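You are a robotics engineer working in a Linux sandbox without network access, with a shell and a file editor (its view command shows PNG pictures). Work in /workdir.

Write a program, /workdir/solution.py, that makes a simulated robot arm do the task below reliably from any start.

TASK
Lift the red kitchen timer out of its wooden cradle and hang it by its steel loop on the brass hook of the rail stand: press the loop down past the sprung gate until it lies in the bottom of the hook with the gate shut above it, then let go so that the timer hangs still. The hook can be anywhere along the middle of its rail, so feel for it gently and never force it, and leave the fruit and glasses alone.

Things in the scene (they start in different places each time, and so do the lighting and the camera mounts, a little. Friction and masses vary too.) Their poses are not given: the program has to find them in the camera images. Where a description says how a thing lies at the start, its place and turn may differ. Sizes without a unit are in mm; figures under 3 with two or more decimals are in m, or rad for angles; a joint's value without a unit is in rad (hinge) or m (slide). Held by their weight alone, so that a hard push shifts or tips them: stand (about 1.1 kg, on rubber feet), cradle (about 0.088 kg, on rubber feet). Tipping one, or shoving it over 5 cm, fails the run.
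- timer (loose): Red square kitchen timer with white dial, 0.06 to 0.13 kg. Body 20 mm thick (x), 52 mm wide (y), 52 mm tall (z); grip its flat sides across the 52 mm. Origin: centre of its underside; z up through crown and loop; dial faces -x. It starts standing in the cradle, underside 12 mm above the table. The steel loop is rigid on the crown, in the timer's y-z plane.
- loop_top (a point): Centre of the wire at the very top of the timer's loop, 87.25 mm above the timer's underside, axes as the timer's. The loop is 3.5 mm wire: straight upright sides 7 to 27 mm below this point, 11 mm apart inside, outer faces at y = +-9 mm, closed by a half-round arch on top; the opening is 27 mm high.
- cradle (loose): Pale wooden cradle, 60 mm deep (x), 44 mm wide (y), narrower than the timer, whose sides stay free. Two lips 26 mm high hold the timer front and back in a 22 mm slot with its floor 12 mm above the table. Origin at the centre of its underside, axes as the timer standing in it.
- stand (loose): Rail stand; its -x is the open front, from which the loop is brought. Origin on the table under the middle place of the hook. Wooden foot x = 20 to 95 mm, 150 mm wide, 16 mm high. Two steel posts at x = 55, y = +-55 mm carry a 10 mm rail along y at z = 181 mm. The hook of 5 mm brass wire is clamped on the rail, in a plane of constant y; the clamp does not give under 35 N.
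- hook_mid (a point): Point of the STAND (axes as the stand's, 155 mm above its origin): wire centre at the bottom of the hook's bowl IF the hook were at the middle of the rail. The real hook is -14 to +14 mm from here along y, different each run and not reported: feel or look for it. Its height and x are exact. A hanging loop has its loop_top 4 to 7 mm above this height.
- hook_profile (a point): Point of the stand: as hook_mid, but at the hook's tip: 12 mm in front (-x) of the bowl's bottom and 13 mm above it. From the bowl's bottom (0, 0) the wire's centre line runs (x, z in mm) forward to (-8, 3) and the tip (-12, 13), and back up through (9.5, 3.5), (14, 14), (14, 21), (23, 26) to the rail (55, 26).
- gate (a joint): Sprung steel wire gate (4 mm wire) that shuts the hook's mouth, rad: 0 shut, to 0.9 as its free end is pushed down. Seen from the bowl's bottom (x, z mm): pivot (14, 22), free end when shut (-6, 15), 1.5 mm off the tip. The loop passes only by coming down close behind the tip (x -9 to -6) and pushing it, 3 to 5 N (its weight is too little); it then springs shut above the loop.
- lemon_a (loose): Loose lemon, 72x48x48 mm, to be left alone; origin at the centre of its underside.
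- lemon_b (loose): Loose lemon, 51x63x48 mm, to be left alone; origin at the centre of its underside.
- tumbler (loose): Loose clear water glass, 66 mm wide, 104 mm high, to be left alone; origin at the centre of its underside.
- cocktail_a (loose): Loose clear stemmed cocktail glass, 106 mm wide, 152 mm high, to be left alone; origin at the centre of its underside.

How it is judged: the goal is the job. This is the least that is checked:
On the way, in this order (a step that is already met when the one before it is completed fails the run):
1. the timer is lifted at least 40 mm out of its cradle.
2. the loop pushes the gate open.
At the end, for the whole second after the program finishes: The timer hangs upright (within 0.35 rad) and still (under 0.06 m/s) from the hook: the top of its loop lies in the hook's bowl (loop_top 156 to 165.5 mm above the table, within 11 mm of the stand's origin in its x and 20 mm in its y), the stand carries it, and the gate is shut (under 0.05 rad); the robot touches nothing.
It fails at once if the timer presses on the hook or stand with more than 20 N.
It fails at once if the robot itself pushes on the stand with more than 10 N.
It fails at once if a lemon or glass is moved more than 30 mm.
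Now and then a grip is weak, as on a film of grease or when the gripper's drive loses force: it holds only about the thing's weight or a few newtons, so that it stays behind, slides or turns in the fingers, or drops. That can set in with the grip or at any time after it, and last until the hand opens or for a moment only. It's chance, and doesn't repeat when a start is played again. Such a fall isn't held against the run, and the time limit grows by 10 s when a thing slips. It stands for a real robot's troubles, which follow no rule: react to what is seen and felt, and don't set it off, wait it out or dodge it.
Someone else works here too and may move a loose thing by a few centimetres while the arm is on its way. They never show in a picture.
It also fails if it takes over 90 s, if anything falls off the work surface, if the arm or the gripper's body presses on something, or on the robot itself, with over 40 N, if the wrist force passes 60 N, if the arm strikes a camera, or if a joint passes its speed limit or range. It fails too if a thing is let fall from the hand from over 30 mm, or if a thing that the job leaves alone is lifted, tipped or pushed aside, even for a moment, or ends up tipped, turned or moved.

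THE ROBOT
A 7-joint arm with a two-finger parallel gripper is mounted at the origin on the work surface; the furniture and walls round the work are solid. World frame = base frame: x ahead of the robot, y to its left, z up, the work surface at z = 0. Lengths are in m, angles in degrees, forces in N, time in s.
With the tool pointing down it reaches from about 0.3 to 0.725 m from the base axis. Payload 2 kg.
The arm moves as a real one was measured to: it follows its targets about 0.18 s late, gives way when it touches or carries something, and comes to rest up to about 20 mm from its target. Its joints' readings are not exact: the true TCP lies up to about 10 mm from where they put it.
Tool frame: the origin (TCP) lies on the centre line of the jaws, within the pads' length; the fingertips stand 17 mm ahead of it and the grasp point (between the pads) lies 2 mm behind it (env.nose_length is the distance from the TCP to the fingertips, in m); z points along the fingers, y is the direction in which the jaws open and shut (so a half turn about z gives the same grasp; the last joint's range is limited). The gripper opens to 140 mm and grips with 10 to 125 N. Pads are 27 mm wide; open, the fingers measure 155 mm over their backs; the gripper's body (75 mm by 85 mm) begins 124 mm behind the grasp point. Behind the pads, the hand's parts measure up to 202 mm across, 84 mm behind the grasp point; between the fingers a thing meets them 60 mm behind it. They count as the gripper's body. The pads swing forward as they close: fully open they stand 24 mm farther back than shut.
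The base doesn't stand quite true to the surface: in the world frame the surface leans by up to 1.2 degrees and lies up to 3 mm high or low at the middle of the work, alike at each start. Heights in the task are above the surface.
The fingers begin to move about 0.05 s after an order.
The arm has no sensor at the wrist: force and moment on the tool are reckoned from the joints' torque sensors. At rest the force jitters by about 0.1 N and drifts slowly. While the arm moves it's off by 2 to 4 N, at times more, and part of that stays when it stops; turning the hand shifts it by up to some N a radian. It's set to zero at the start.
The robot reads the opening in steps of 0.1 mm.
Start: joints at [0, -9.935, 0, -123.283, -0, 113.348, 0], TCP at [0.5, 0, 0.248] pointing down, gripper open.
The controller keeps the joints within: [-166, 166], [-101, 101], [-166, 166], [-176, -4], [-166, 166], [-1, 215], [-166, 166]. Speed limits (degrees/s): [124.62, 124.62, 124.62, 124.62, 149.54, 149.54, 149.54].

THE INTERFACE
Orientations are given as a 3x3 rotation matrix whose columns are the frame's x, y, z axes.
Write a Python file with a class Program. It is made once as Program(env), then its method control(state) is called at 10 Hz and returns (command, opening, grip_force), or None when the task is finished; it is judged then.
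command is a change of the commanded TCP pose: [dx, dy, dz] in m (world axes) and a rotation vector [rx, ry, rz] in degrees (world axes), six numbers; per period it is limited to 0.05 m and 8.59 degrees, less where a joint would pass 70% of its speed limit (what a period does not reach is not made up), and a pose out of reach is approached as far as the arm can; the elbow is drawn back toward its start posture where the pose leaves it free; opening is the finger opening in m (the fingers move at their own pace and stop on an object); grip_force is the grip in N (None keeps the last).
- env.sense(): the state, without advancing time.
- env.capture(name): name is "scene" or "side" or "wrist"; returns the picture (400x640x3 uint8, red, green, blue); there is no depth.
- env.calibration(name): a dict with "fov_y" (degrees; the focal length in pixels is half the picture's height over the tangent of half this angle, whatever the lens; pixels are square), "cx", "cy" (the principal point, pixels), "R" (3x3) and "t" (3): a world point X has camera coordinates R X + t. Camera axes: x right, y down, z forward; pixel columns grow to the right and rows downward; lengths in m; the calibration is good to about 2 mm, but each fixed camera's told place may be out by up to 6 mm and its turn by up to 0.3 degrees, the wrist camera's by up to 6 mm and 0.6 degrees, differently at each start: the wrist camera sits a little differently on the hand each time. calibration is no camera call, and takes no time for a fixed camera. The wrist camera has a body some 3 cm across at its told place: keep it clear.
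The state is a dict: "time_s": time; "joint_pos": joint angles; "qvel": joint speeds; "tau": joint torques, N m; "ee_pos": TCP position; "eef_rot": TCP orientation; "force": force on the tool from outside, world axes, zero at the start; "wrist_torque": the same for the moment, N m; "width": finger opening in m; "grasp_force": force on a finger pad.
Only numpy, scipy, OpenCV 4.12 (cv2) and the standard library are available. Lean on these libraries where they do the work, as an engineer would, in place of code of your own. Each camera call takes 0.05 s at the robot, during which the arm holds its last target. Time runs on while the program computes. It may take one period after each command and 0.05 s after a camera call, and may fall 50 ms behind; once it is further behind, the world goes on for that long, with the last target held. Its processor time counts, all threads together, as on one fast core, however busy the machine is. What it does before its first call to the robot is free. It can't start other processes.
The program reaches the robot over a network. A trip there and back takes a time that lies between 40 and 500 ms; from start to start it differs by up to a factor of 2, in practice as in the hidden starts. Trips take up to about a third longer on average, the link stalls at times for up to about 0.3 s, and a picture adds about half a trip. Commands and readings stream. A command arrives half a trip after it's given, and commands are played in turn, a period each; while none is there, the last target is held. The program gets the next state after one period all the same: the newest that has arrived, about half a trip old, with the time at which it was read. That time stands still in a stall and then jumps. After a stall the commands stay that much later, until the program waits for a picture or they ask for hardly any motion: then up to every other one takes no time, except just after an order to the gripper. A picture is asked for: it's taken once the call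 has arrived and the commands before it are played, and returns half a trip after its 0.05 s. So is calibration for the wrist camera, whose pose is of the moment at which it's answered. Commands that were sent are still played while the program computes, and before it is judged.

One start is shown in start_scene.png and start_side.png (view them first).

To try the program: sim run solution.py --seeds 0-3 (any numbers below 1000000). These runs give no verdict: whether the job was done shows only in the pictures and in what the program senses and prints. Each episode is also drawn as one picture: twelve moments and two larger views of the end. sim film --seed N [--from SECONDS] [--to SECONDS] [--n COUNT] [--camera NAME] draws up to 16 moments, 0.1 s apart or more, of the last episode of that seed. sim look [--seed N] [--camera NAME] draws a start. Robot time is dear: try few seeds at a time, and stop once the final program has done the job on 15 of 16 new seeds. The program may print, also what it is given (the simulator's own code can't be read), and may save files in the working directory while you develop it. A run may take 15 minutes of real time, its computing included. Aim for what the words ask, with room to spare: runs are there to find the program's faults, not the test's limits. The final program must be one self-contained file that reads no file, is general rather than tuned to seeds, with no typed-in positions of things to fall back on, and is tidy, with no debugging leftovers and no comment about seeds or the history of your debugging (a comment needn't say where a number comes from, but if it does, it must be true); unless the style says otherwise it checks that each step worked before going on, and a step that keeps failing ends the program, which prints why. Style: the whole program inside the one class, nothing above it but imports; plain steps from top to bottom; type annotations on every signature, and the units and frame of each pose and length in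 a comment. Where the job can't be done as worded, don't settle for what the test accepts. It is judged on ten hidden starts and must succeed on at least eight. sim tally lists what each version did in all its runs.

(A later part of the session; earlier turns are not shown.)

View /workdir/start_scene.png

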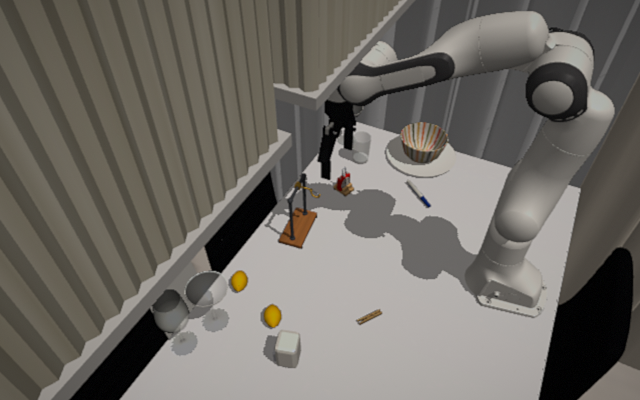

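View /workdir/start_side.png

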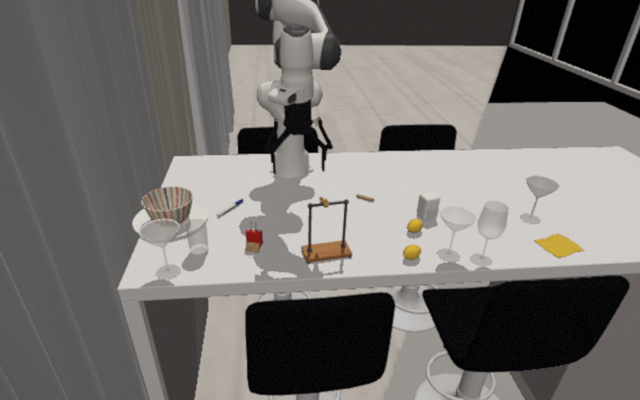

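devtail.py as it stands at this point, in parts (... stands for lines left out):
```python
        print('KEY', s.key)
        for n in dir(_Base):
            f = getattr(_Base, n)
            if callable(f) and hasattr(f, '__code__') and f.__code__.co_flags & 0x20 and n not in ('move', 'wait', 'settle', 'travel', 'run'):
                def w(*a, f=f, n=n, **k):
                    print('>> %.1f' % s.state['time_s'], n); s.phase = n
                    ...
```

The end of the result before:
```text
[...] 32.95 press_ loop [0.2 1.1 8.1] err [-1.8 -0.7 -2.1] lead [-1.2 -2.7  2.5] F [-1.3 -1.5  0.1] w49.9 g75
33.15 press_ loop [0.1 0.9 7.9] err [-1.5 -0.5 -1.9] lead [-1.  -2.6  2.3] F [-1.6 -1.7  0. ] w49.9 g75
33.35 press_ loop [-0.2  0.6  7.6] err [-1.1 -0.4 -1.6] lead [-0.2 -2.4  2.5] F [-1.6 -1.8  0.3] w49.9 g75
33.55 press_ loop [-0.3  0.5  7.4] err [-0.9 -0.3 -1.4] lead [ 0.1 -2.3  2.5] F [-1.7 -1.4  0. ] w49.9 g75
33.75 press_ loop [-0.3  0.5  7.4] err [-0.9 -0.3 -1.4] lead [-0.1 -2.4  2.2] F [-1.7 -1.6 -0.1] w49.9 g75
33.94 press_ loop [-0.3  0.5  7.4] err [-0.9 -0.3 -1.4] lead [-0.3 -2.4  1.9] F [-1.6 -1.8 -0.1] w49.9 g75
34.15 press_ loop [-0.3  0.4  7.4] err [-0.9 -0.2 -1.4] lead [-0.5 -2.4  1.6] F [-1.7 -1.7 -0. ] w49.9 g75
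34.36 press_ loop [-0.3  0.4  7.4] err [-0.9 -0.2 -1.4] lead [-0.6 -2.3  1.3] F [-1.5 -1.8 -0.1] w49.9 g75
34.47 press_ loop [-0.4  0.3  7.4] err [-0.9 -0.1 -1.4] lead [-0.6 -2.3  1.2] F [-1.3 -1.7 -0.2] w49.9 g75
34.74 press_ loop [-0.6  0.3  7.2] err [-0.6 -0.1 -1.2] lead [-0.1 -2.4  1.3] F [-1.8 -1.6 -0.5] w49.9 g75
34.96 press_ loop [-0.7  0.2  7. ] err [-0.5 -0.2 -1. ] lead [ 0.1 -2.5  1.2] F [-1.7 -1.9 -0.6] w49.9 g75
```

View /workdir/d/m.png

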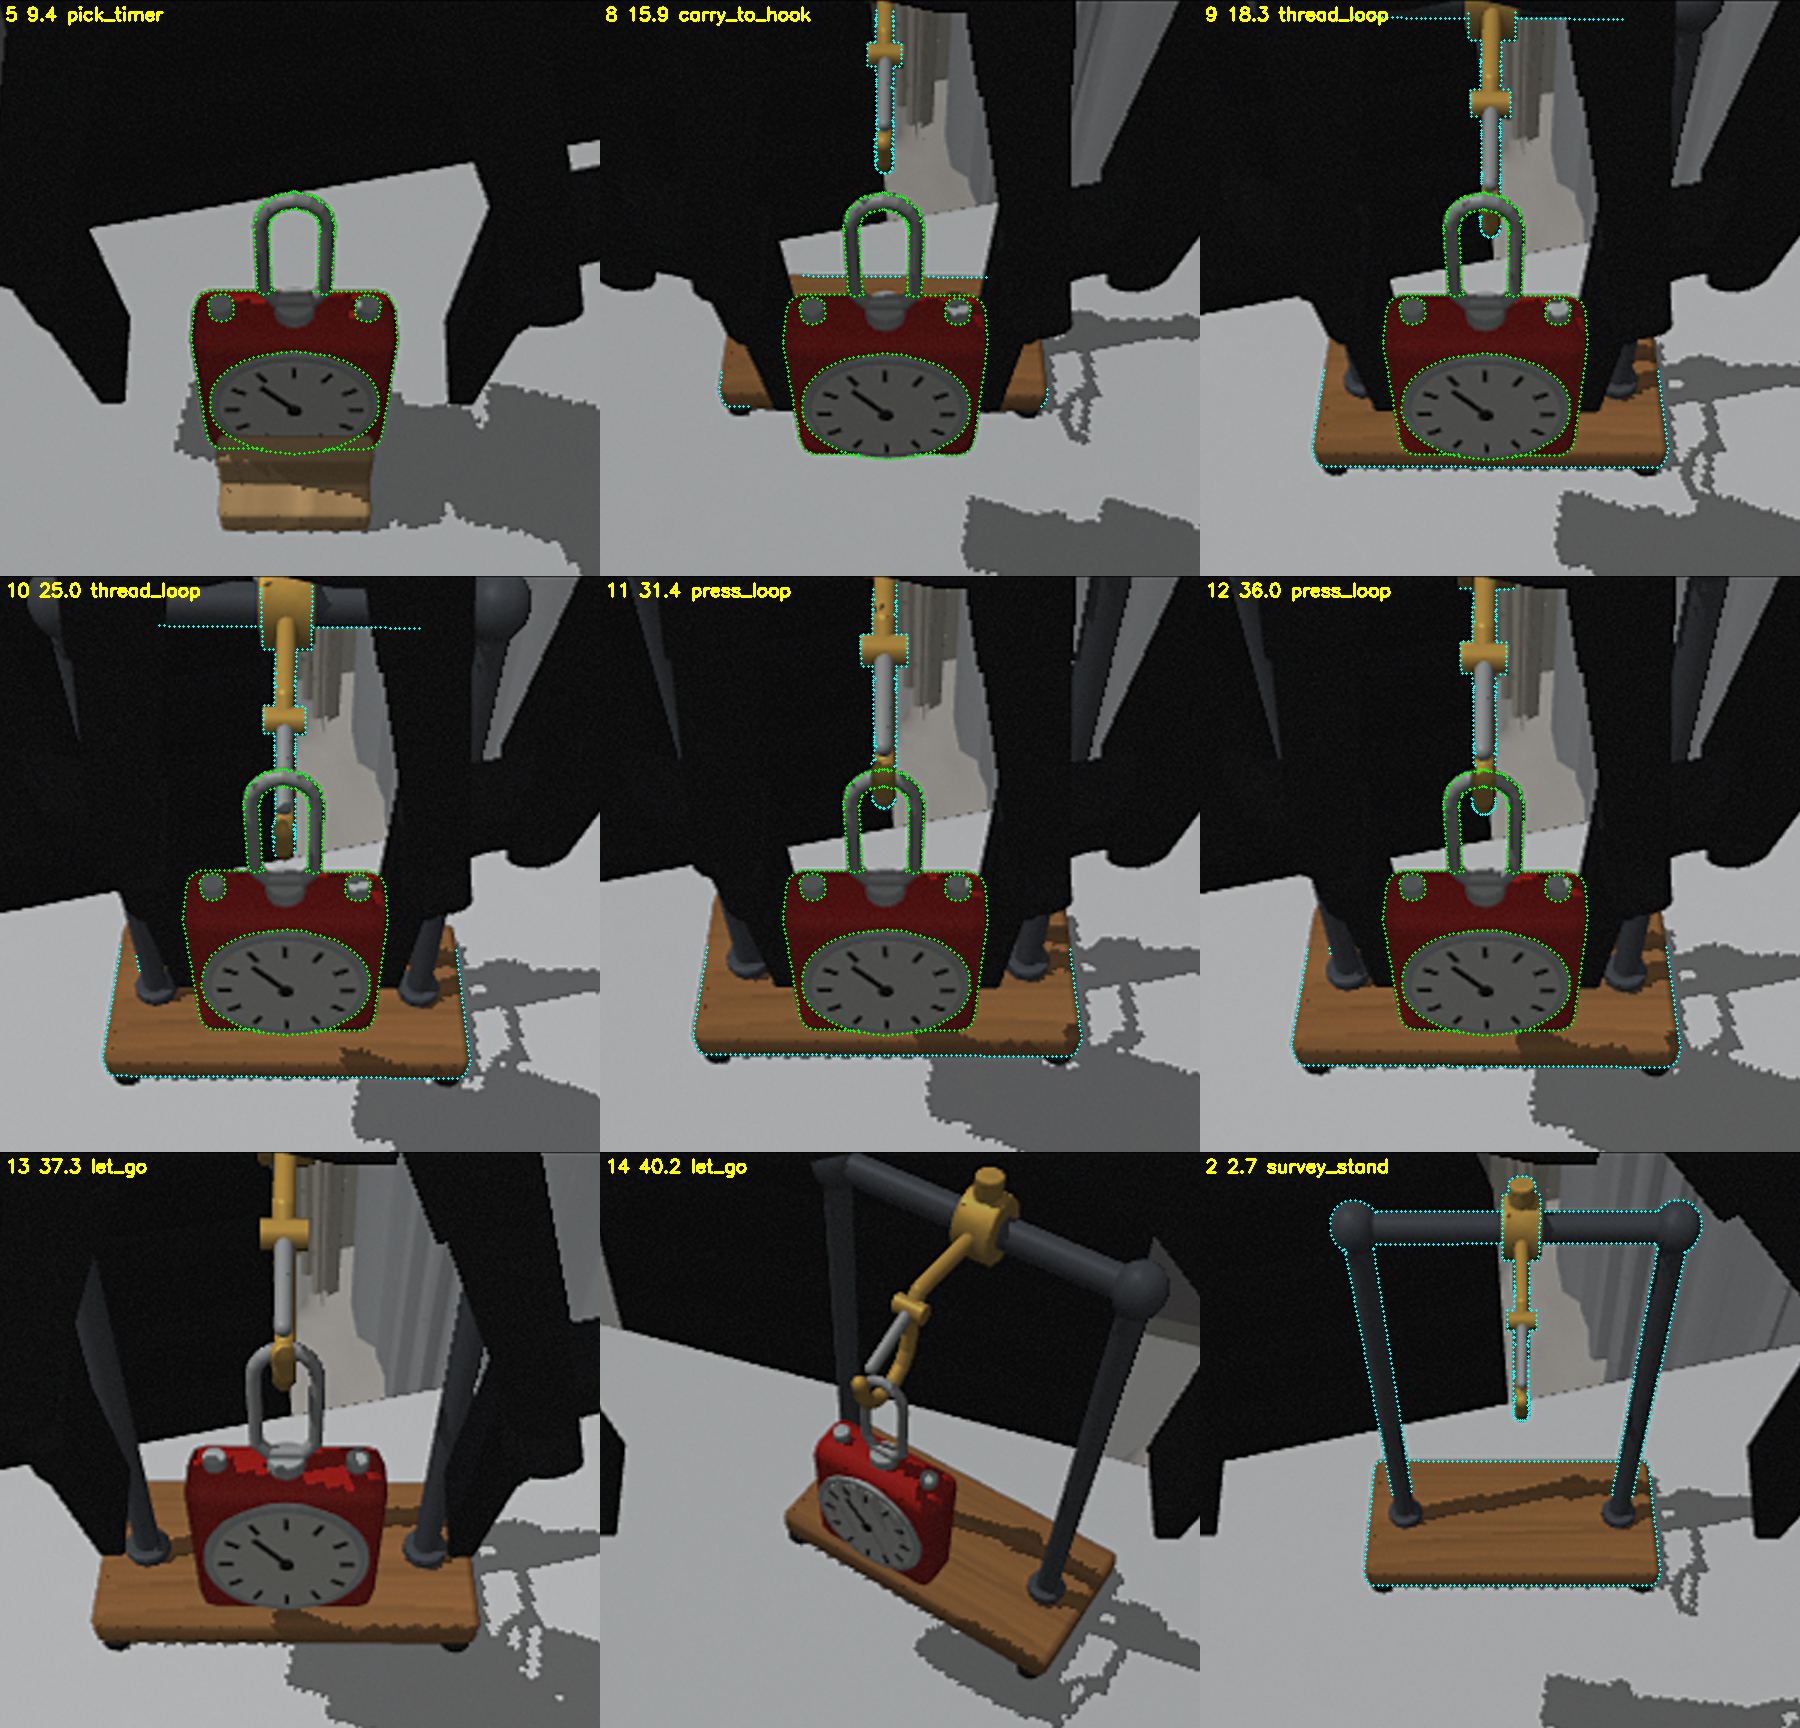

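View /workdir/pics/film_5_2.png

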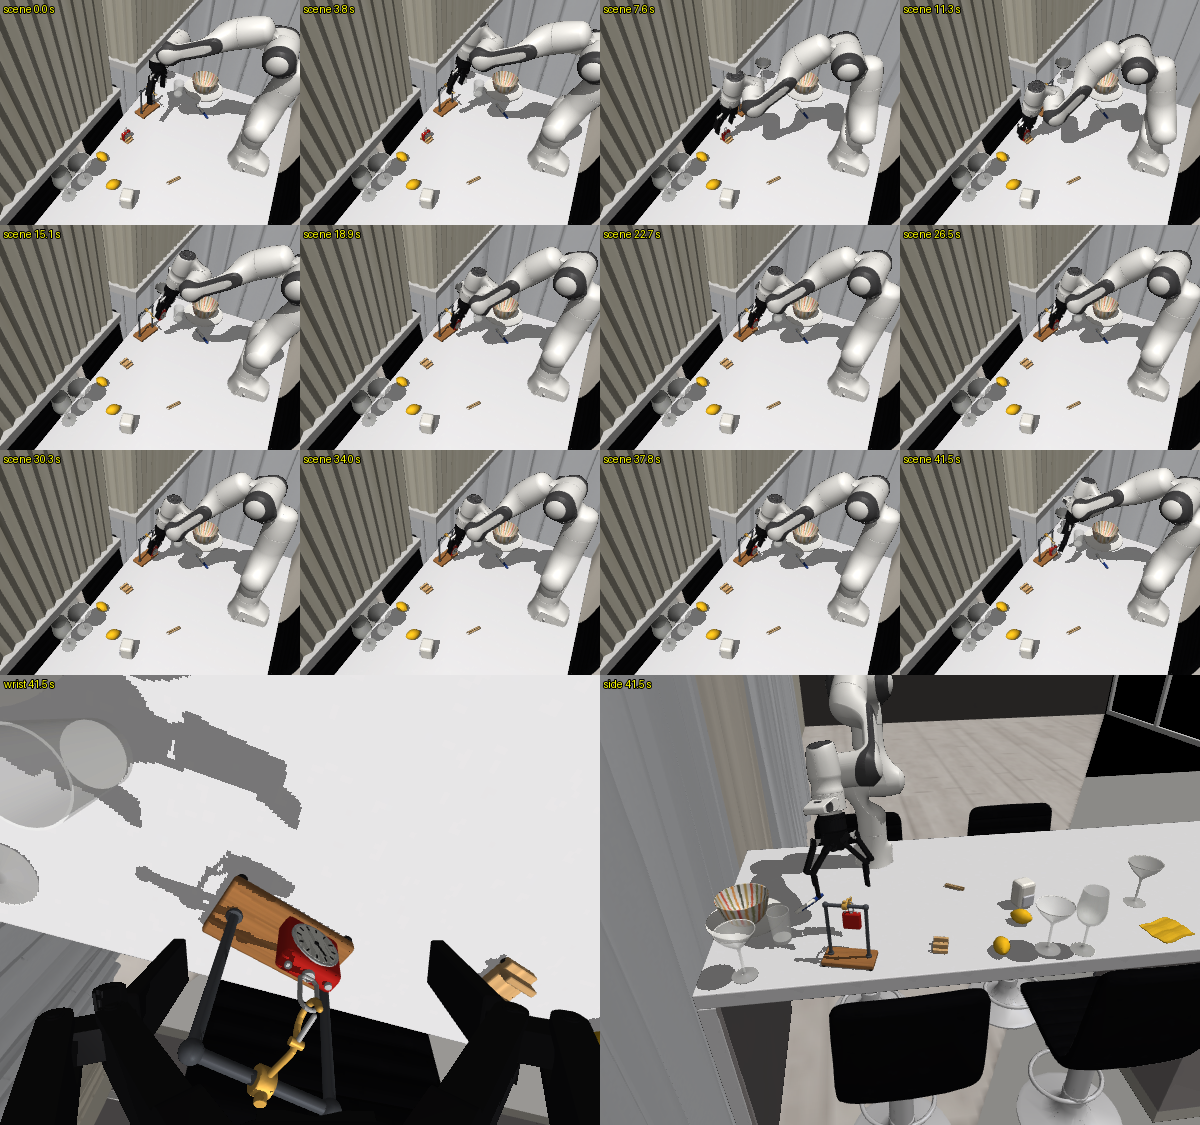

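```bash
cd /workdir; cat > ed.py <<'E'
import re
s=open('solution.py').read()
def sub(name,new):
    global s
    m=re.search(r'    def %s\(.*?(?=\n    def |\n    @|\n    # ---|\Z)'%name,s,re.S); assert m,name
    s=s[:m.start()]+(new.strip('\n')+'\n' if new else '')+s[m.end()+(0 if new else 1):]
def rep(a,b):
    global s
    assert s.count(a)==1,(a,s.count(a)); s=s.replace(a,b)
def section(title,new):
    global s
    m=re.search(r'(    # -+ %s\n).*?(?=\n    # ---)'%title,s,re.S)
    s=s[:m.end(1)]+'\n'+new.strip('\n')+'\n'+s[m.end():]
def save(): open('solution.py','w').write(s)
E
python3 - <<'E'
from ed import *
rep('''    class View(''','''    class Slip(Exception):
        """The grip has failed and the timer has to be taken afresh."""

    class View(''')
rep("    TIME_LIMIT = 88.0  # s\n","")
rep("    HOOK_HEIGHT =","    THREAD = 0.0225  # m, hook frame: height of the loop's top at which the tip passes through it\n    HOOK_HEIGHT =")
rep('''        self.steps = self.run()''','''        self.table = 0.0  # m, height of the table as the wrist camera sees it
        self.held: np.ndarray | None = None  # timer's pose in the tool frame while it is gripped
        self.watch_grip = False
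        self.steps = self.run()''')
section('the job','''
    def run(self) -> Steps:
        self.wrist = self.env.calibration("wrist")
        self.mount = self.pose(self.wrist["R"], self.wrist["t"]) @ self.tool()  # tool to camera frame
        try:
            self.find_things()
            yield from self.survey_stand()
            for _ in range(5):
                try:
                    yield from self.locate_timer()
                    yield from self.pick_timer()
                    yield from self.carry_to_hook()
                    yield from self.thread_loop()
                    yield from self.press_past_gate()
                    break
                except self.Slip as slip:
                    print("Taking the timer afresh:", slip)
                    yield from self.put_down()
            else:
                raise self.Failure("the grip keeps failing")
            yield from self.let_go()
            yield from self.check_hanging()
            print("The timer hangs on the hook.")
        except self.Failure as failure:
            print("Stopped:", failure)

    def find_things(self) -> None:
        """Rough poses of the stand and the timer from a fixed camera."""
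        for name in ("side", "scene"):
            view = self.look(name)
            self.stand, self.timer = self.find_stand(view), self.spot_timer(view)
            if self.stand is not None and self.timer is not None:
                self.cradle = self.timer[:3, 3]  # m, world frame
                return
        raise self.Failure("the fixed cameras do not show both the timer and the stand")

    def survey_stand(self) -> Steps:
        """Measures the stand and the hook's place on the rail with the wrist camera."""
        points = [(-0.03, 0, 0.235), (-0.045, 0, 0.19)] if self.held is None else [(0.05, 0, 0.27)]  # m, stand frame
        for point in points:
            for _ in range(3):
                yield from self.travel(self.hand_at(self.stand, point, self.TILT))
                yield from self.wait(0.5)
                stand = self.find_stand(self.look("wrist"))
                if stand is not None:
                    self.stand, self.table = stand, stand[2, 3]
                    break
                stand = self.find_stand(self.look("side"))
                if stand is not None:
                    self.stand = self.shifted(stand, (0, 0, self.table - stand[2, 3]))
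            else:
                raise self.Failure("the wrist camera does not show the stand")

    def locate_timer(self) -> Steps:
        """Measures the timer from above with the wrist camera."""
        self.opening = self.OPEN
        for _ in range(3):
            yield from self.travel(self.hand_at(self.timer, self.GRASP + (0, 0, 0.12), self.grasp_tilt()))
            yield from self.wait(0.5)
            timer = self.find_timer(self.look("wrist"))
            if timer is not None:
                self.timer = timer
                return
            for name in ("scene", "side"):
                timer = self.spot_timer(self.look(name))
                self.timer = self.timer if timer is None else timer
        raise self.Failure("the timer is not to be found")

    def pick_timer(self) -> Steps:
        """Comes down on the standing timer, grips its sides and lifts it."""
        for height, tolerance in ((0.065, 0.007), (0.0, 0.004)):  # m, above the grasp
            for _ in range(3):
                yield from self.move(self.hand_at(self.timer, self.GRASP + (0, 0, height), self.grasp_tilt()), 0.08)
                yield from self.settle(tolerance / 2)
                view = self.look("wrist")
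                timer = self.track_timer(view, self.timer)
                timer = self.find_timer(view) if timer is None else timer
                if timer is None:
                    raise self.Slip("it is lost from sight")
                self.timer = timer
                miss = self.twist(self.tool(), self.hand_at(timer, self.GRASP + (0, 0, height), 0))
                if np.linalg.norm(miss[:3]) < tolerance and abs(miss[5]) < 0.12:
                    break
                if np.linalg.norm(miss[:2]) > 0.012 and height == 0:
                    raise self.Slip("it has been moved")
            else:
                raise self.Failure("the hand does not line up with the timer")
        yield from self.grip()
        for rise in (0.01, 0.05):  # m; after the first the cradle's lips still guide the timer
            yield from self.move(self.shifted(self.goals[-1], (0, 0, rise)), 0.05)
            yield from self.wait(0.3)
            self.check_grip()

    def grip(self) -> Steps:
        """Closes the jaws on the timer; opens and closes them again if they do not bite."""
        for _ in range(3):
            self.opening = 0.0
            yield from self.wait(1.1)
            if 0.046 < self.state["width"] < 0.055 and self.state["grasp_force"] > self.GRIP / 2:
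                self.held = np.linalg.inv(self.tool()) @ self.timer
                self.measure_hold(self.look("wrist"))
                self.watch_grip, self.slips = True, 0
                return
            yield from self.release()
        raise self.Slip("the jaws do not hold it")

    def release(self) -> Steps:
        self.opening, self.held, self.watch_grip = self.OPEN, None, False
        yield from self.wait(0.8)

    def measure_hold(self, view: View) -> float:
        """Measures the timer's pose in the hand; returns how far (m) it has slipped since the last time."""
        before = view.tool @ self.held
        timer = None
        for turn in (0, 0.35, -0.35, 0.7, -0.7, 1.1, -1.1, 1.5, -1.5):
            if timer is None and self.state["width"] > 0.04:
                spin = self.pose(Rotation.from_euler("y", turn).as_matrix(), (0, 0, 0))
                timer = self.track_timer(view, view.tool @ spin @ self.held)
        if timer is None:
            raise self.Slip("it is not seen in the hand")
        self.held = np.linalg.inv(view.tool) @ timer
        return max(np.linalg.norm(self.apply(timer, p) - self.apply(before, p)) for p in (self.LOOP, self.BODY))

    def hold_is_usable(self) -> bool:
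        """Whether the timer sits deep and straight enough in the jaws to be hung."""
        body = self.apply(self.held, self.BODY)
        return abs(body[0]) < 0.014 and -0.012 < body[2] < 0.022 and 0.05 < self.held_tilt() < 0.48

    def held_tilt(self) -> float:
        """The hand's tilt when the held timer is upright."""
        return np.arctan2(self.held[2, 0], -self.held[2, 2])

    def check_grip(self) -> View:
        """Looks at the held timer. One slip that has stopped is put up with."""
        while True:
            view = self.look("wrist")
            slip = self.measure_hold(view)
            self.slips += slip > 0.002
            if self.slips > 1 or not self.hold_is_usable():
                raise self.Slip("it slides in the fingers")
            if slip <= 0.002:
                return view

    def see_hook(self, view: View) -> bool:
        """Refines the stand's pose from what shows round the held timer; False if it is not where it was."""
        hook_y = self.hook_y
        stand, share = self.fit(view, self.stand_parts, self.stand, (0.003, 0.004, 0.0003), self.screens(view))
        if share.get("brass", 0) < 0.55 or share.get("wood", 1) < 0.6:
            self.hook_y = hook_y
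            return False
        self.stand = stand
        return True

    def carry_to_hook(self) -> Steps:
        for _ in range(3):
            yield from self.travel(self.loop_at((-0.06, 0, 0.04)))
            yield from self.wait(0.5)
            if self.see_hook(self.check_grip()):
                return
            yield from self.survey_stand()
        raise self.Failure("the hook is not where the stand puts it")

    def thread_loop(self) -> Steps:
        """Lines the loop up in front of the hook's tip and passes it over the tip, to above the gate."""
        for _ in range(5):
            yield from self.move(self.loop_at((-0.024, 0, self.THREAD)), 0.05)
            yield from self.settle(0.0015)
            if not self.see_hook(self.check_grip()):
                yield from self.carry_to_hook()
                continue
            _, y, z = self.loop_place()
            if abs(y) > 0.002 or abs(z - self.THREAD) > 0.002:
                continue
            yield from self.move(self.loop_at((-0.0065, 0, self.THREAD)), 0.012)
            yield from self.settle(0.002, 1.5)
            if self.see_hook(self.check_grip()):
                x, y, z = self.loop_place()
                if x > -0.01 and abs(y) < 0.004 and z > 0.016:
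                    return
        raise self.Failure("the loop does not go over the hook's tip")

    def press_past_gate(self) -> Steps:
        """Presses the loop down until it lies in the bowl and the gate no longer bears on it."""
        unloaded = yield from self.feel()
        self.watch_grip = False  # the hook bears the timer from here on
        for _ in range(4):
            yield from self.press(unloaded)
            view = self.look("wrist")
            slip = self.measure_hold(view)
            self.see_hook(view)
            x, _, z = self.loop_place()
            if x < -0.012:
                yield from self.carry_to_hook()
                yield from self.thread_loop()
            elif z < 0.009:
                yield from self.move(self.shifted(self.goals[-1], self.loop_way((-0.001, 0, 0.0065))), 0.01)
                yield from self.settle(0.0015, 2.0)
                load = (yield from self.feel()) - unloaded
                view = self.look("wrist")
                self.measure_hold(view)
                self.see_hook(view)
                x, y, z = self.loop_place()
                if load < 2.0 and abs(x) < 0.006 and abs(y) < 0.004 and z < 0.01:
                    return
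            elif slip > 0.002:
                yield from self.regrip_on_gate()
        raise self.Failure("the loop does not pass the gate")

    def press(self, unloaded: float) -> Steps:
        """Lowers the loop close behind the tip until it meets the bowl, with 8 N at most, then eases off."""
        trim, start = self.trim, self.loop_place()[2]
        for step in range(60):
            z = max(start - 0.0006 * step, 0.002)  # m, hook frame
            x = np.interp(z, (0.005, 0.012), (-0.005, -0.0065))
            push = np.interp(z, (0.008, 0.015, 0.018), (4.0, 3.0, 0.0))  # N, about what the gate resists with
            yield self.servo(self.loop_at((x, 0, z)), True, (0, 0, -push))
            load = self.state["force"][2] - unloaded
            if load > 8 or self.loop_place()[2] < 0.003:
                break
        self.trim = trim
        self.goals.extend([self.tool()] * len(self.goals))
        yield from self.wait(0.5)

    def regrip_on_gate(self) -> Steps:
        """Lets the timer hang between the hook's tip and the gate for a moment and grips it afresh."""
        yield from self.move(self.shifted(self.goals[-1], self.loop_way((-0.008, 0, 0.016))), 0.01)
        yield from self.wait(0.4)
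        self.measure_hold(self.look("wrist"))
        x, y, z = self.loop_place()
        if not (-0.0105 < x < 0 and abs(y) < 0.004 and z < 0.021):
            raise self.Slip("it slides in the fingers")
        yield from self.release()
        timer = self.track_timer(self.look("wrist"), self.hanging())
        if timer is None:
            raise self.Slip("it has come off the hook")
        self.timer = timer
        yield from self.move(self.hand_at(timer, self.GRASP, self.TILT), 0.03)
        yield from self.settle(0.002, 1.5)
        yield from self.grip()
        self.watch_grip = False

    def let_go(self) -> Steps:
        yield from self.release()
        yield from self.move(self.hand_at(self.hook(), (-0.06, 0, -0.02), self.TILT), 0.06)
        self.opening = 0.14
        side = -0.5 * np.sign(self.stand[1, 3] - self.cradle[1])  # rad; the gate shows from the side
        yield from self.move(self.hand_at(self.hook() @ self.turned(-side), (-0.05, 0, 0.015), self.TILT))

    def check_hanging(self) -> Steps:
        """Waits until the timer is still, and checks that it hangs in the bowl under the shut gate."""
        last = None
        for _ in range(8):
            yield from self.wait(0.5)
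            view = self.look("wrist")
            self.stand, _ = self.fit(view, self.stand_parts, self.stand, (0.006, 0.01, 0.0003), reaches=(12, 7, 4, 3, 2))
            timer = self.track_timer(view, self.hanging())
            if timer is None:
                continue
            if last is not None and np.linalg.norm(self.twist(last, timer)[:3]) < 0.002:
                x, y, z = self.apply(np.linalg.inv(self.hook()) @ timer, self.LOOP)
                if max(abs(x), abs(y)) > 0.008 or z > 0.01 or timer[2, 2] < np.cos(0.25):
                    raise self.Failure("the timer does not hang upright in the bowl")
                if self.gate_angle(view) > 0.1:
                    raise self.Failure("the gate stands open")
                return
            last = timer
        raise self.Failure("the timer is not seen hanging still")

    # ------------------------------------------------------------------ after a slip

    def put_down(self) -> Steps:
        """Stands the timer back in the cradle if it is still there, else on the table, and clears off."""
        self.watch_grip = False
        try:
            if self.held is not None:
                self.measure_hold(self.look("wrist"))
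                yield from self.lower_timer()
        except self.Slip:
            pass  # it has fallen; locate_timer searches for it
        yield from self.release()
        yield from self.move(self.shifted(self.tool(), (0, 0, max(0, self.table + 0.13 - self.state["ee_pos"][2]))), 0.1)

    def lower_timer(self) -> Steps:
        foot = (self.tool() @ self.held)[:3, 3]
        if np.linalg.norm(foot - self.timer[:3, 3]) < 0.012 and foot[2] < self.table + 0.03:
            yield from self.move(self.shifted(self.tool(), self.timer[:3, 3] - foot), 0.03)
            yield from self.wait(0.4)
            return
        x, y, z = self.loop_place()
        if x > -0.03 and np.hypot(y, z) < 0.04:
            yield from self.move(self.shifted(self.goals[-1], self.loop_way((x, y, self.THREAD))), 0.015)
            yield from self.settle(0.002, 1.0)
            yield from self.move(self.shifted(self.goals[-1], -0.035 * self.stand[:3, 0]), 0.03)
        tilt = np.clip(self.held_tilt(), -0.4, 0.45)
        spot = self.free_spot(tilt)
        yield from self.travel(self.hand_at(spot, (0, 0, 0.075), tilt))
        yield from self.touch_down()

    def free_spot(self, tilt: float) -> np.ndarray:
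        """The nearest place for the timer on the table between the cradle and the stand, clear of both."""
        hand = self.state["ee_pos"]
        yaw = np.arctan2(-self.tool()[0, 1], self.tool()[1, 1]) + np.pi
        far = max(self.cradle[0], self.stand[0, 3])
        places = itertools.product(np.arange(0.38, far, 0.02), np.linspace(self.cradle[1], self.stand[1, 3], 9))
        for place in sorted(places, key=lambda p: np.linalg.norm(p - hand[:2])):
            spot = self.turned(yaw, (*place, self.table))
            gap = min(self.clearance(self.hand_at(spot, (0, 0, up), tilt)) for up in (0.03, 0.09, 0.15))
            if gap > 0.03 and np.linalg.norm(place - self.cradle[:2]) > 0.1:
                return spot
        raise self.Failure("there is no room to put the timer down")

    def touch_down(self) -> Steps:
        """Lowers the held timer until its lowest point is on the table."""
        yield from self.wait(0.3)
        self.measure_hold(self.look("wrist"))
        corners = self.block("", (-10, -26, 0), (10, 26, 52), 0)[1]
        drop = self.apply(self.tool() @ self.held, corners)[:, 2].min() - self.table
        yield from self.move(self.shifted(self.tool(), (0, 0, 0.008 - drop)), 0.06)
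        yield from self.wait(0.3)
        unloaded = yield from self.feel()
        for _ in range(22):
            yield self.servo(self.shifted(self.goals[-1], (0, 0, -0.001)), True)
            if self.state["force"][2] - unloaded > 3:
                break
        self.timer = self.tool() @ self.held
''')
rep('''    def loop_at(''','''    def hanging(self) -> np.ndarray:
        """Pose of the timer when it hangs in the bowl."""
        return self.hook() @ self.turned(0, (0, 0, 0.005) - self.LOOP)

    def loop_way(self, point: Any) -> np.ndarray:
        """Shift, world axes, that takes the held timer's loop to a point of the hook frame."""
        return self.apply(self.hook(), point) - self.apply(self.goals[-1] @ self.held, self.LOOP)

    def loop_at(''')
rep("        yaw = np.arctan2(-thing[0, 1], thing[1, 1])\n","        yaw = np.arctan2(-thing[0, 1], thing[1, 1])\n")
rep("yaw = np.arctan2(-self.tool()[0, 1], self.tool()[1, 1]) + np.pi","yaw = np.arctan2(self.tool()[0, 1], -self.tool()[1, 1])")
sub('servo','''
    def servo(self, goal: np.ndarray, integrate: bool, push: Any = (0, 0, 0)) -> tuple:
        """One command towards a TCP pose, led so that the soft arm beats its friction and pushes (N, world axes)."""
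        if self.watch_grip and (self.state["width"] < 0.04 or self.state["grasp_force"] < self.GRIP / 3):
            raise self.Slip("the grip has gone slack")
        self.goals.append(goal)
        tool = self.tool()
        at_tcp, at_flange = self.jacobian(tool[:3, 3]), self.jacobian(self.apply(tool, (0, 0, -0.227)))
        give = at_tcp @ np.linalg.inv(self.JOINT_SPRING + at_flange.T @ self.FLANGE_SPRING @ at_flange)  # twist per N m
        joint_error = np.linalg.pinv(at_tcp, 0.01) @ self.twist(tool, goal)
        lead = give @ (0.7 * self.FRICTION * np.clip(joint_error / np.radians(0.12), -1, 1))
        if integrate:
            rate = self.twist(tool, self.goals[0]) + 0.3 * lead
            bound = np.repeat([0.025, 0.06], 3)
            self.trim = np.clip(self.trim + min(self.elapsed, 0.15) * rate, -bound, bound)
        step = self.twist(self.command, self.nudged(goal, self.trim + lead + give @ (push @ at_tcp[:3])))
        step /= max(1, np.linalg.norm(step[:3]) / 0.04, np.linalg.norm(step[3:]) / 0.12)
        self.command = self.nudged(self.command, step)
        return np.r_[step[:3], np.degrees(step[3:])], self.opening, self.GRIP
''')
sub('travel','''
    def travel(self, goal: np.ndarray) -> Steps:
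        """Moves to a TCP pose, over the stand if the straight way comes close to it."""
        start = self.goals[-1]
        way = self.twist(start, goal)
        gaps = [self.clearance(self.nudged(start, way * s)) for s in np.linspace(0, 1, 16)]
        if min(gaps) < min(0.045, gaps[0] - 0.004, gaps[-1] - 0.004):
            for end in (start, goal):
                yield from self.move(self.shifted(end, (0, 0, max(0, self.table + self.TRAVEL - end[2, 3]))))
        yield from self.move(goal)
''')
sub('settle','''
    def settle(self, tolerance: float, seconds: float = 3.0) -> Steps:
        """Holds the goal until the TCP rests within the tolerance (m) or the time is up."""
        yield from self.wait(0.4)
        count = 0
        for _ in range(round(seconds / self.PERIOD)):
            error = np.linalg.norm(self.goals[-1][:3, 3] - self.state["ee_pos"])
            count = count + 1 if error < tolerance else 0
            if count == 2:
                return
            yield self.servo(self.goals[-1], True)

    def feel(self) -> Steps:
        """Holds still and returns the mean upward force on the hand, N."""
        readings = []
        for _ in range(3):
            yield from self.wait(self.PERIOD)
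            readings.append(self.state["force"][2])
        return np.mean(readings)
''')
rep('''(0.02, 0.02, 0.02))]  # centres and half sizes, tool frame
''','''(0.02, 0.02, 0.02))]  # centres and half sizes, tool frame
        if self.held is not None:
            boxes.append((self.apply(self.held, self.BODY), (0.016, 0.026, 0.03)))
''')
rep("def screens(self, view: View, timer: np.ndarray | None = None)","def screens(self, view: View)")
rep('''def find_stand(self, view: View, table: float) -> np.ndarray | None:
        """Searches the whole picture for the stand; sets hook_y."""
        maps = view.maps''','''def find_stand(self, view: View) -> np.ndarray | None:
        """Searches the whole picture for the stand; sets hook_y."""
        maps, table = view.maps, self.table''')
sub('find_timer','''
    def red_patches(self, view: View) -> list[np.ndarray]:
        """Middles of the red patches that may be the timer, world frame."""
        red = view.maps["red"] > 0.6 * view.maps["steel"] + 8
        red = cv2.morphologyEx(red.astype(np.uint8), cv2.MORPH_CLOSE, np.ones((5, 5), np.uint8))
        return [patch.mean(0) for patch in self.patches(view, red, self.table + 0.035)]

    def spot_timer(self, view: View) -> np.ndarray | None:
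        """The timer's rough place from a fixed camera."""
        places = self.red_patches(view)
        return self.turned(0, (*places[0][:2], self.table + 0.012)) if places else None

    def find_timer(self, view: View) -> np.ndarray | None:
        """Searches the whole wrist picture for the timer."""
        for place in self.red_patches(view):
            guesses = [self.turned(yaw, (*place[:2], self.table + 0.008)) for yaw in np.radians(np.arange(-45, 46, 15))]
            guess = max(guesses, key=lambda pose: self.match(view, self.timer_parts(), pose, "red", 25)[0])
            timer = self.track_timer(view, guess)
            if timer is not None:
                return timer
        return None
''')
sub('track_timer','''
    def track_timer(self, view: View, guess: np.ndarray) -> np.ndarray | None:
        """The timer's pose near a guess, if its outline fits the picture."""
        _, shift = self.match(view, self.timer_parts(), guess, "red", 30)
        timer = self.slid(view, guess, self.BODY, shift)
        for _ in range(2):
            timer, share = self.fit(view, self.timer_parts, timer, (0.01, 0.08, 0.01), reaches=(5, 3, 3, 2))
            if share.get("red", 0) + share.get("white", 0) > 1.4:
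                return timer
        return timer if share.get("red", 0) + share.get("white", 0) > 1.2 else None

    def gate_angle(self, view: View) -> float:
        """The angle at which the gate's wire fits the picture's edges best."""
        def share(angle: float) -> float:
            end = np.array([14, 22]) - 21.2 * np.array([np.cos(angle + 0.337), np.sin(angle + 0.337)])  # mm, hook frame
            gate = self.wire("steel", [(14, 0, 22), (end[0], 0, end[1])], 2)
            _, pixels, normals, colours = self.contour(view, gate, self.hook(), ())
            offsets, found = self.edges(view, pixels, normals, colours, 3)
            return np.mean(found & (abs(offsets) < 1))
        return max((0.0, 0.25, 0.5, 0.75), key=share)
''')
save()
E
cat >> devtail.py <<'E'
    def gate_angle(s, v):
        a = super().gate_angle(v); t = s.track_timer(v, s.hanging())
        print('  FINAL gate', a, 'loop', s.apply(np.linalg.inv(s.hook()) @ t, s.LOOP) * 1e3, 'tilt', np.degrees(np.arccos(t[2, 2])).round(1)); return a
E
sed -i "s/'travel', 'run')/'travel', 'run', 'release')/" devtail.py; sh go.sh 0-1;  sh go.sh 4-5
```

```text
seed 0: ran (36.08 s, 0.29 s of it while the program computed)
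  peaks (forces smoothed over 0.04 s; joint_speed as a share of its limit): {'wrist_N': 5.73, 'joint_speed': 0.62}
  printed:
    KEY 2742
      0.4 #0 stand [491.1  51.8 152.3] [-0.3  0.4 -5.4] hy 12.5 br0.89 st0.99 wo0.95  w140.0 g0
    >> 0.4 survey_stand
      1.8 #1 stand [510.8  48.1 169. ] [-0.5  0.3 -5.3] hy 12.6 br0.86 st0.95 wo1.00  w140.0 g0
      2.9 #2 stand [510.3  49.5 168.7] [-0.4  0.3 -5.2] hy 12.8 br0.87 st0.97 wo1.00  w140.0 g0
    >> 2.9 locate_timer
      5.8 #3 timer [673.  -55.4 107.8] [-1.   0.3 -1.6] hy 12.8 re0.86 st0.60 wh0.73  w90.0 g0
    >> 5.8 pick_timer
      8.1 #4 timer [671.2 -54.6 107.6] [-0.7  0.4 -1.4] hy 12.8 re0.88 st0.86 wh0.73  w90.0 g0
      9.8 #5 timer [670.3 -54.3 109.1] [-0.8  0.4 -1.4] hy 12.8 re0.84 st0.88 wh0.77  w90.0 g0
    >> 9.8 grip
      11.2 #6 timer [  6.2  -3.3 -54.9] [179.3  -5.5   0.1] hy 12.8 re0.87 st0.88 wh0.78 [169.  -88.5 -59.5] w49.9 g71
      12.1 #7 timer [  6.2  -3.3 -54.9] [179.3  -5.5   0. ] hy 12.8 re0.95 st0.88 wh0.81 [171.  -85.8 -54.2] w49.9 g71
      13.9 #8 timer [  6.3  -3.4 -54.8] [179.3  -5.5   0. ] hy 12.8 re0.96 st0.87 wh0.82 [171.5 -85.6  -3.2] w49.9 g71
    >> 13.9 carry_to_hook
      17.5 #9 timer [  6.3  -3.3 -54.5] [179.4  -5.4  -0.3] hy 12.8 re0.96 st0.60 wh0.83 [-61.1   0.1  33.9] w49.9 g71
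      17.5 #9 stand [510.1  49.7 169.1] [-0.5  0.2 -5.2] hy 12.7 br0.76 st0.98 wo0.98 [-61.    0.1  33.5] w49.9 g71
    >> 17.5 thread_loop
      20.0 #10 timer [  6.4  -3.3 -54.6] [179.4  -5.5  -0.2] hy 12.7 re0.96 st0.71 wh0.82 [-24.2   0.3  22.6] w49.9 g71
      20.0 #10 stand [510.4  50.  168. ] [-0.5  0.1 -5.1] hy 12.8 br0.81 st1.00 wo0.98 [-24.2   0.3  22.8] w49.9 g71
      23.8 #11 timer [  6.5  -3.4 -54.5] [179.3  -5.6  -0.2] hy 12.8 re0.94 st0.74 wh0.89 [-4.7  0.4 22. ] w49.9 g71
      23.8 #11 stand [509.7  50.1 168.2] [-0.5  0.1 -5.1] hy 12.7 br0.80 st0.70 wo0.99 [-4.6  0.5 21.8] w49.9 g71
    >> 23.8 press_past_gate
    >> 23.8 feel
    << 24.1 feel -2.2397437817251844
    >> 24.1 press
      28.2 #12 timer [  6.5  -3.4 -54.5] [179.4  -5.7  -0.2] hy 12.7 re0.96 st0.69 wh0.82 [-1.9 -0.   2.2] w49.9 g71
      28.2 #12 stand [510.4  50.4 167.5] [-0.6  0.1 -5.2] hy 12.7 br0.83 wo0.99 [-1.9 -0.1  2.1] w49.9 g71
    >> 29.4 feel
    << 29.7 feel -2.553307541254967
      30.0 #13 timer [  6.5  -3.4 -54.5] [179.3  -5.6  -0.2] hy 12.7 re0.95 st0.75 wh0.83 [-0.3  0.1  6.1] w49.9 g71
      30.0 #13 stand [510.5  50.4 167.5] [-0.5  0.2 -5.2] hy 12.7 br0.84 wo0.99 [-0.4  0.1  6.1] w49.9 g71
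    >> 30.0 let_go
    >> 32.8 check_hanging
      33.7 #14 stand [508.4  51.4 168.3] [-0.2  0.1 -5.2] hy 12.8 br0.90 st0.94 wo0.91  w140.0 g0
      33.7 #14 timer [511.5  52.3 168.1] [ 0.5  0.5 -4.4] hy 12.8 re0.89 st0.52 wh0.98  w140.0 g0
      34.6 #15 stand [508.5  51.1 168.7] [-0.3  0.1 -5.3] hy 12.9 br0.87 st0.92 wo0.90  w140.0 g0
      34.6 #15 timer [511.3  51.9 168.9] [ 0.3  0.4 -4.5] hy 12.9 re0.88 st0.53 wh0.98  w140.0 g0
      34.6 #15 timer [511.3  51.9 168.9] [ 0.3  0.4 -4.5] hy 12.9 re0.88 st0.53 wh0.98  w140.0 g0
      FINAL gate 0.0 loop [2.7 1.1 0.1] tilt 0.5
    The timer hangs on the hook.
seed 1: ran (39.3 s, 0.23 s of it while the program computed)
  peaks (forces smoothed over 0.04 s; joint_speed as a share of its limit): {'wrist_N': 3.48, 'joint_speed': 0.48}
  printed:
    KEY 3544
      0.3 #0 stand [518.4 232.9 144.8] [-0.4 -0.8 -2.3] hy 1.3 br0.59 st0.97 wo0.97  w140.0 g0
    >> 0.3 survey_stand
      2.4 #1 stand [541.3 225.3 166.9] [ 0.1  0.2 -1.9] hy 2.6 br0.81 st0.98 wo1.00  w140.0 g0
      3.4 #2 stand [539.9 227.9 167.6] [ 0.2  0.2 -1.8] hy 2.4 br0.82 st0.89 wo0.99  w140.0 g0
    >> 3.4 locate_timer
      7.7 #3 timer [ 655.4 -242.   110.5] [-0.5 -0.2 -3.7] hy 2.4 re0.79 st0.74 wh0.76  w90.0 g0
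    >> 7.7 pick_timer
      9.7 #4 timer [ 654.4 -242.5  108.6] [-0.3  0.4 -3.5] hy 2.4 re0.83 st0.78 wh0.75  w90.0 g0
      11.6 #5 timer [ 653.7 -242.5  109.8] [-0.5  0.7 -3.8] hy 2.4 re0.81 st0.80 wh0.76  w90.0 g0
    >> 11.6 grip
      13.0 #6 timer [ 14.6   2.5 -54.1] [179.6 -15.7  -0.1] hy 2.4 re0.80 st0.77 wh0.77 [ 128.3 -467.2  -56. ] w50.0 g70
      13.7 #7 timer [ 14.6   2.5 -54. ] [179.5 -15.6   0.1] hy 2.4 re0.97 st0.78 wh0.87 [ 129.6 -469.8  -49. ] w50.0 g70
      15.3 #8 timer [ 14.4   2.5 -54.1] [179.6 -15.5   0. ] hy 2.4 re0.97 st0.75 wh0.86 [ 130.  -470.     1.8] w50.0 g70
    >> 15.3 carry_to_hook
      20.2 #9 timer [ 14.8   2.5 -54.1] [179.5 -15.9   0.1] hy 2.4 re0.96 st0.93 wh0.87 [-61.3  -1.7  34.7] w50.0 g70
      20.2 #9 stand [540.2 227.5 168. ] [ 0.2  0.1 -1.8] hy 2.3 br0.74 st0.00 wo0.97 [-61.   -1.6  34.8] w50.0 g70
    >> 20.2 thread_loop
      22.9 #10 timer [ 14.8   2.5 -54.1] [179.5 -15.9   0.2] hy 2.3 re0.97 st0.81 wh0.88 [-24.2   0.1  22.2] w50.0 g70
      22.9 #10 stand [540.4 226.7 167.1] [ 0.1  0.4 -1.9] hy 2.4 br0.82 wo1.00 [-24.1  -0.   22.2] w50.0 g70
      26.1 #11 timer [ 14.7   2.5 -54.1] [179.5 -15.8   0.1] hy 2.4 re0.96 st0.79 wh0.98 [-5.5  0.6 21. ] w50.0 g70
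      26.1 #11 stand [540.3 226.7 167.2] [ 0.1  0.4 -1.8] hy 2.4 br0.80 st0.73 wo0.99 [-5.6  0.6 21. ] w50.0 g70
    >> 26.1 press_past_gate
    >> 26.1 feel
    << 26.4 feel -0.25474436786051996
    >> 26.4 press
      29.9 #12 timer [ 14.6   2.6 -54.2] [179.6 -15.6   0.1] hy 2.4 re0.95 st0.76 wh0.99 [-2.9 -0.5  3.7] w50.0 g70
      29.9 #12 stand [540.5 226.6 166.8] [ 0.1  0.5 -1.8] hy 2.4 br0.74 wo1.00 [-3.1 -0.5  3.7] w50.0 g70
    >> 31.4 feel
    << 31.6 feel -0.8543004648830168
      31.9 #13 timer [ 14.7   2.6 -54.1] [179.6 -15.7  -0. ] hy 2.4 re0.94 st0.82 wh0.98 [-1.7 -1.2  6.5] w50.0 g70
      31.9 #13 stand [540.7 226.7 166.7] [ 0.1  0.5 -1.9] hy 2.3 br0.83 wo1.00 [-1.6 -1.1  6.5] w50.0 g70
    >> 31.9 let_go
    >> 34.8 check_hanging
      35.6 #14 stand [541.8 228.1 168.4] [ 0.3  0.2 -1.9] hy 2.6 br0.81 st0.82 wo0.95  w140.0 g0
      35.6 #14 timer [544.7 229.7 169.2] [-0.7 -0.2 -1.5] hy 2.6 re0.88 st0.66 wh1.00  w140.0 g0
      36.3 #15 stand [541.3 228.7 167.8] [ 0.3  0.3 -1.8] hy 2.7 br0.82 st0.82 wo0.93  w140.0 g0
      36.3 #15 timer [544.1 230.3 168.7] [ 0.2  1.1 -1.7] hy 2.7 re0.86 st0.66 wh0.99  w140.0 g0
      37.1 #16 stand [541.8 227.9 167.7] [ 0.3  0.3 -1.9] hy 2.8 br0.80 st0.83 wo0.94  w140.0 g0
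      37.1 #16 timer [544.5 229.3 168.7] [-0.8  0.4 -1.6] hy 2.8 re0.89 st0.69 wh0.99  w140.0 g0
      37.9 #17 stand [541.8 227.8 167.7] [ 0.3  0.3 -1.9] hy 2.8 br0.83 st0.83 wo0.93  w140.0 g0
      37.9 #17 timer [544.6 229.2 168.7] [ 0.2  0.6 -1.7] hy 2.8 re0.86 st0.66 wh1.00  w140.0 g0
      37.9 #17 timer [544.6 229.2 168.7] [ 0.2  0.6 -1.7] hy 2.8 re0.86 st0.66 wh1.00  w140.0 g0
      FINAL gate 0.0 loop [2.7 1.5 1. ] tilt 0.7
    The timer hangs on the hook.
seed 0 drawn, picture: /workdir/pics/film_7_0.png
seed 1 drawn, picture: /workdir/pics/film_7_1.png
2 run
seed 4: ran (31.21 s, 0.26 s of it while the program computed)
  peaks (forces smoothed over 0.04 s; joint_speed as a share of its limit): {'wrist_N': 3.07, 'joint_speed': 0.4}
  printed:
    KEY 1138
      0.3 #0 stand [ 519.3 -226.7  147.4] [ -0.1   0.2 -10.6] hy -2.7 br0.80 st0.98 wo0.98  w140.0 g0
    >> 0.3 survey_stand
      2.1 #1 stand [ 539.9 -218.4  162.4] [ -0.4   0.2 -11.4] hy -1.8 br0.86 st0.87 wo0.99  w140.0 g0
      3.1 #2 stand [ 538.5 -221.2  161.9] [ -0.5   0.2 -11.7] hy -1.9 br0.81 st0.91 wo1.00  w140.0 g0
    >> 3.1 locate_timer
      6.5 #3 timer [631.8  69.8 101.5] [ -0.4   0.2 -23.8] hy -1.9 re0.79 st0.81 wh0.75  w90.0 g0
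    >> 6.5 pick_timer
      8.8 #4 timer [631.5  68.6 100.6] [ -0.2   0.7 -23.8] hy -1.9 re0.82 st0.89 wh0.76  w90.0 g0
      10.9 #5 timer [630.8  69.3 102.4] [ -0.2   1.  -23.6] hy -1.9 re0.80 st0.89 wh0.76  w90.0 g0
    >> 10.9 grip
      12.2 #6 timer [ 14.8  -1.5 -53.8] [-180.   -16.4   -0.6] hy -1.9 re0.80 st0.90 wh0.76 [ 31.7 303.6 -56.9] w50.4 g69
      13.0 #7 timer [ 14.7  -1.5 -53.8] [-180.   -16.1   -0.5] hy -1.9 re0.96 st0.89 wh0.85 [ 33.7 304.5 -50.3] w50.4 g69
      14.7 #8 timer [ 14.5  -1.4 -54.1] [-180.   -15.9   -0.5] hy -1.9 re0.97 st0.91 wh0.84 [ 34.9 301.9   0.6] w50.4 g69
    >> 14.7 carry_to_hook
      18.6 #9 timer [ 14.7  -1.6 -53.8] [179.9 -15.9  -0.3] hy -1.9 re0.98 st0.92 wh0.81 [-60.5  -0.1  35.3] w50.4 g70
      18.6 #9 stand [ 539.6 -220.4  162.2] [ -0.6   0.1 -11.6] hy -1.9 br0.40 wo1.00 [-60.3  -0.   35.2] w50.4 g70
    >> 18.6 survey_stand
      20.9 #10 stand [ 539.9 -219.2  161.2] [ -0.5   0.1 -11.6] hy -2.1 br0.81 st0.98 wo0.97 [ 52.6   0.9 167.9] w50.4 g70
      23.1 #11 timer [ 14.6  -1.5 -54. ] [179.9 -15.9  -0.2] hy -2.1 re0.97 st0.92 wh0.82 [-59.9   0.9  36.5] w50.4 g70
      23.1 #11 stand [ 541.4 -219.5  163.2] [ -0.6   0.  -11.5] hy -2.0 br0.41 wo1.00 [-60.    0.8  36.6] w50.4 g70
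    >> 23.1 survey_stand
      25.4 #12 stand [ 539.9 -219.1  161.4] [ -0.5   0.1 -11.5] hy -1.9 br0.75 st0.97 wo0.96 [ 52.8   2.6 168.1] w50.4 g70
      27.6 #13 timer [ 14.6  -1.5 -54. ] [180.  -15.9  -0.3] hy -1.9 re0.97 st0.92 wh0.81 [-60.2  -0.3  36.5] w50.4 g70
      27.6 #13 stand [ 541.3 -219.8  163.2] [ -0.6  -0.1 -11.5] hy -1.9 br0.39 wo1.00 [-60.2  -0.3  36.5] w50.4 g70
    >> 27.6 survey_stand
      29.8 #14 stand [ 539.8 -219.2  161.2] [ -0.5   0.2 -11.6] hy -2.0 br0.79 st0.98 wo0.93 [ 53.2   4.  168. ] w50.4 g70
    Stopped: the hook is not where the stand puts it
seed 5: ran (26.68 s, 0.21 s of it while the program computed)
  peaks (forces smoothed over 0.04 s; joint_speed as a share of its limit): {'wrist_N': 5.07, 'joint_speed': 0.54}
  printed:
    KEY 6074
      0.3 #0 stand [460.7 -41.2 143.5] [ -0.1  -1.1 -10.9] hy -9.2 br0.87 st1.00 wo0.95  w140.0 g0
    >> 0.3 survey_stand
      1.6 #1 stand [488.9 -35.1 163.1] [  0.1   0.4 -12.9] hy -7.5 br0.81 st0.93 wo1.00  w140.0 g0
      2.5 #2 stand [489.4 -34.2 163.8] [  0.1   0.4 -12.9] hy -7.2 br0.71 st0.93 wo1.00  w140.0 g0
    >> 2.5 locate_timer
      4.5 #3 timer [470.8 215.8 101.7] [ 0.1  1.  -4.5] hy -7.2 re0.80 st0.95 wh0.74  w90.0 g0
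    >> 4.5 pick_timer
      6.7 #4 timer [469.9 216.  103. ] [ 0.4  1.2 -4.7] hy -7.2 re0.81 st0.91 wh0.74  w90.0 g0
      8.5 #5 timer [469.2 215.9 103.9] [ 0.4  1.5 -4.5] hy -7.2 re0.81 st0.92 wh0.76  w90.0 g0
    >> 8.5 grip
      9.8 #6 timer [ 15.3  -2.6 -53.2] [-179.9  -16.6    0.5] hy -7.2 re0.80 st0.92 wh0.79 [-75.  239.  -60.7] w50.1 g70
      10.6 #7 timer [ 15.2  -2.6 -53.3] [-179.9  -16.4    0.5] hy -7.2 re0.97 st0.92 wh0.86 [-74.4 243.7 -53.4] w50.1 g70
      12.1 #8 timer [ 15.2  -2.6 -53.2] [-179.9  -16.4    0.5] hy -7.2 re0.96 st0.92 wh0.86 [-73.2 242.9  -2.8] w50.1 g70
    >> 12.1 carry_to_hook
      14.1 #9 timer [ 15.1  -2.6 -53.5] [-179.9  -16.2    0.4] hy -7.2 re0.94 st0.89 wh0.86 [-59.9   1.6  38.8] w50.1 g70
      14.1 #9 stand [488.9 -34.6 162.7] [  0.1   0.4 -12.8] hy -7.3 br0.47 wo1.00 [-60.2   1.6  39. ] w50.1 g70
    >> 14.1 survey_stand
      16.4 #10 stand [489.7 -32.5 161.5] [  0.1   0.2 -13. ] hy -7.4 br0.72 st0.99 wo0.99 [ 51.7  10.3 166.6] w50.1 g70
      18.6 #11 timer [ 15.   -2.6 -53.6] [-179.9  -16.2    0.4] hy -7.4 re0.96 st0.90 wh0.86 [-61.8   3.2  35.7] w50.1 g70
      18.6 #11 stand [490.2 -34.8 163.6] [  0.1   0.2 -13. ] hy -7.4 br0.43 wo0.98 [-61.9   3.2  35.8] w50.1 g70
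    >> 18.6 survey_stand
      20.8 #12 stand [489.9 -32.6 162.4] [  0.1   0.2 -13. ] hy -7.3 br0.80 st0.99 wo0.96 [ 52.6  12.5 167.4] w50.1 g70
      23.0 #13 timer [ 15.   -2.6 -53.6] [-179.9  -16.2    0.5] hy -7.3 re0.94 st0.90 wh0.86 [-61.7   3.1  35.9] w50.1 g70
      23.0 #13 stand [490.2 -34.8 163.7] [  0.1   0.2 -12.9] hy -7.3 br0.46 wo0.96 [-61.7   3.1  35.9] w50.1 g70
    >> 23.0 survey_stand
      25.3 #14 stand [490.  -32.7 162.3] [  0.1   0.2 -13. ] hy -7.3 br0.79 st0.98 wo0.96 [ 52.8  12.7 167.5] w50.1 g70
    Stopped: the hook is not where the stand puts it
seed 4 drawn, picture: /workdir/pics/film_9_4.png
seed 5 drawn, picture: /workdir/pics/film_9_5.png
2 run
```

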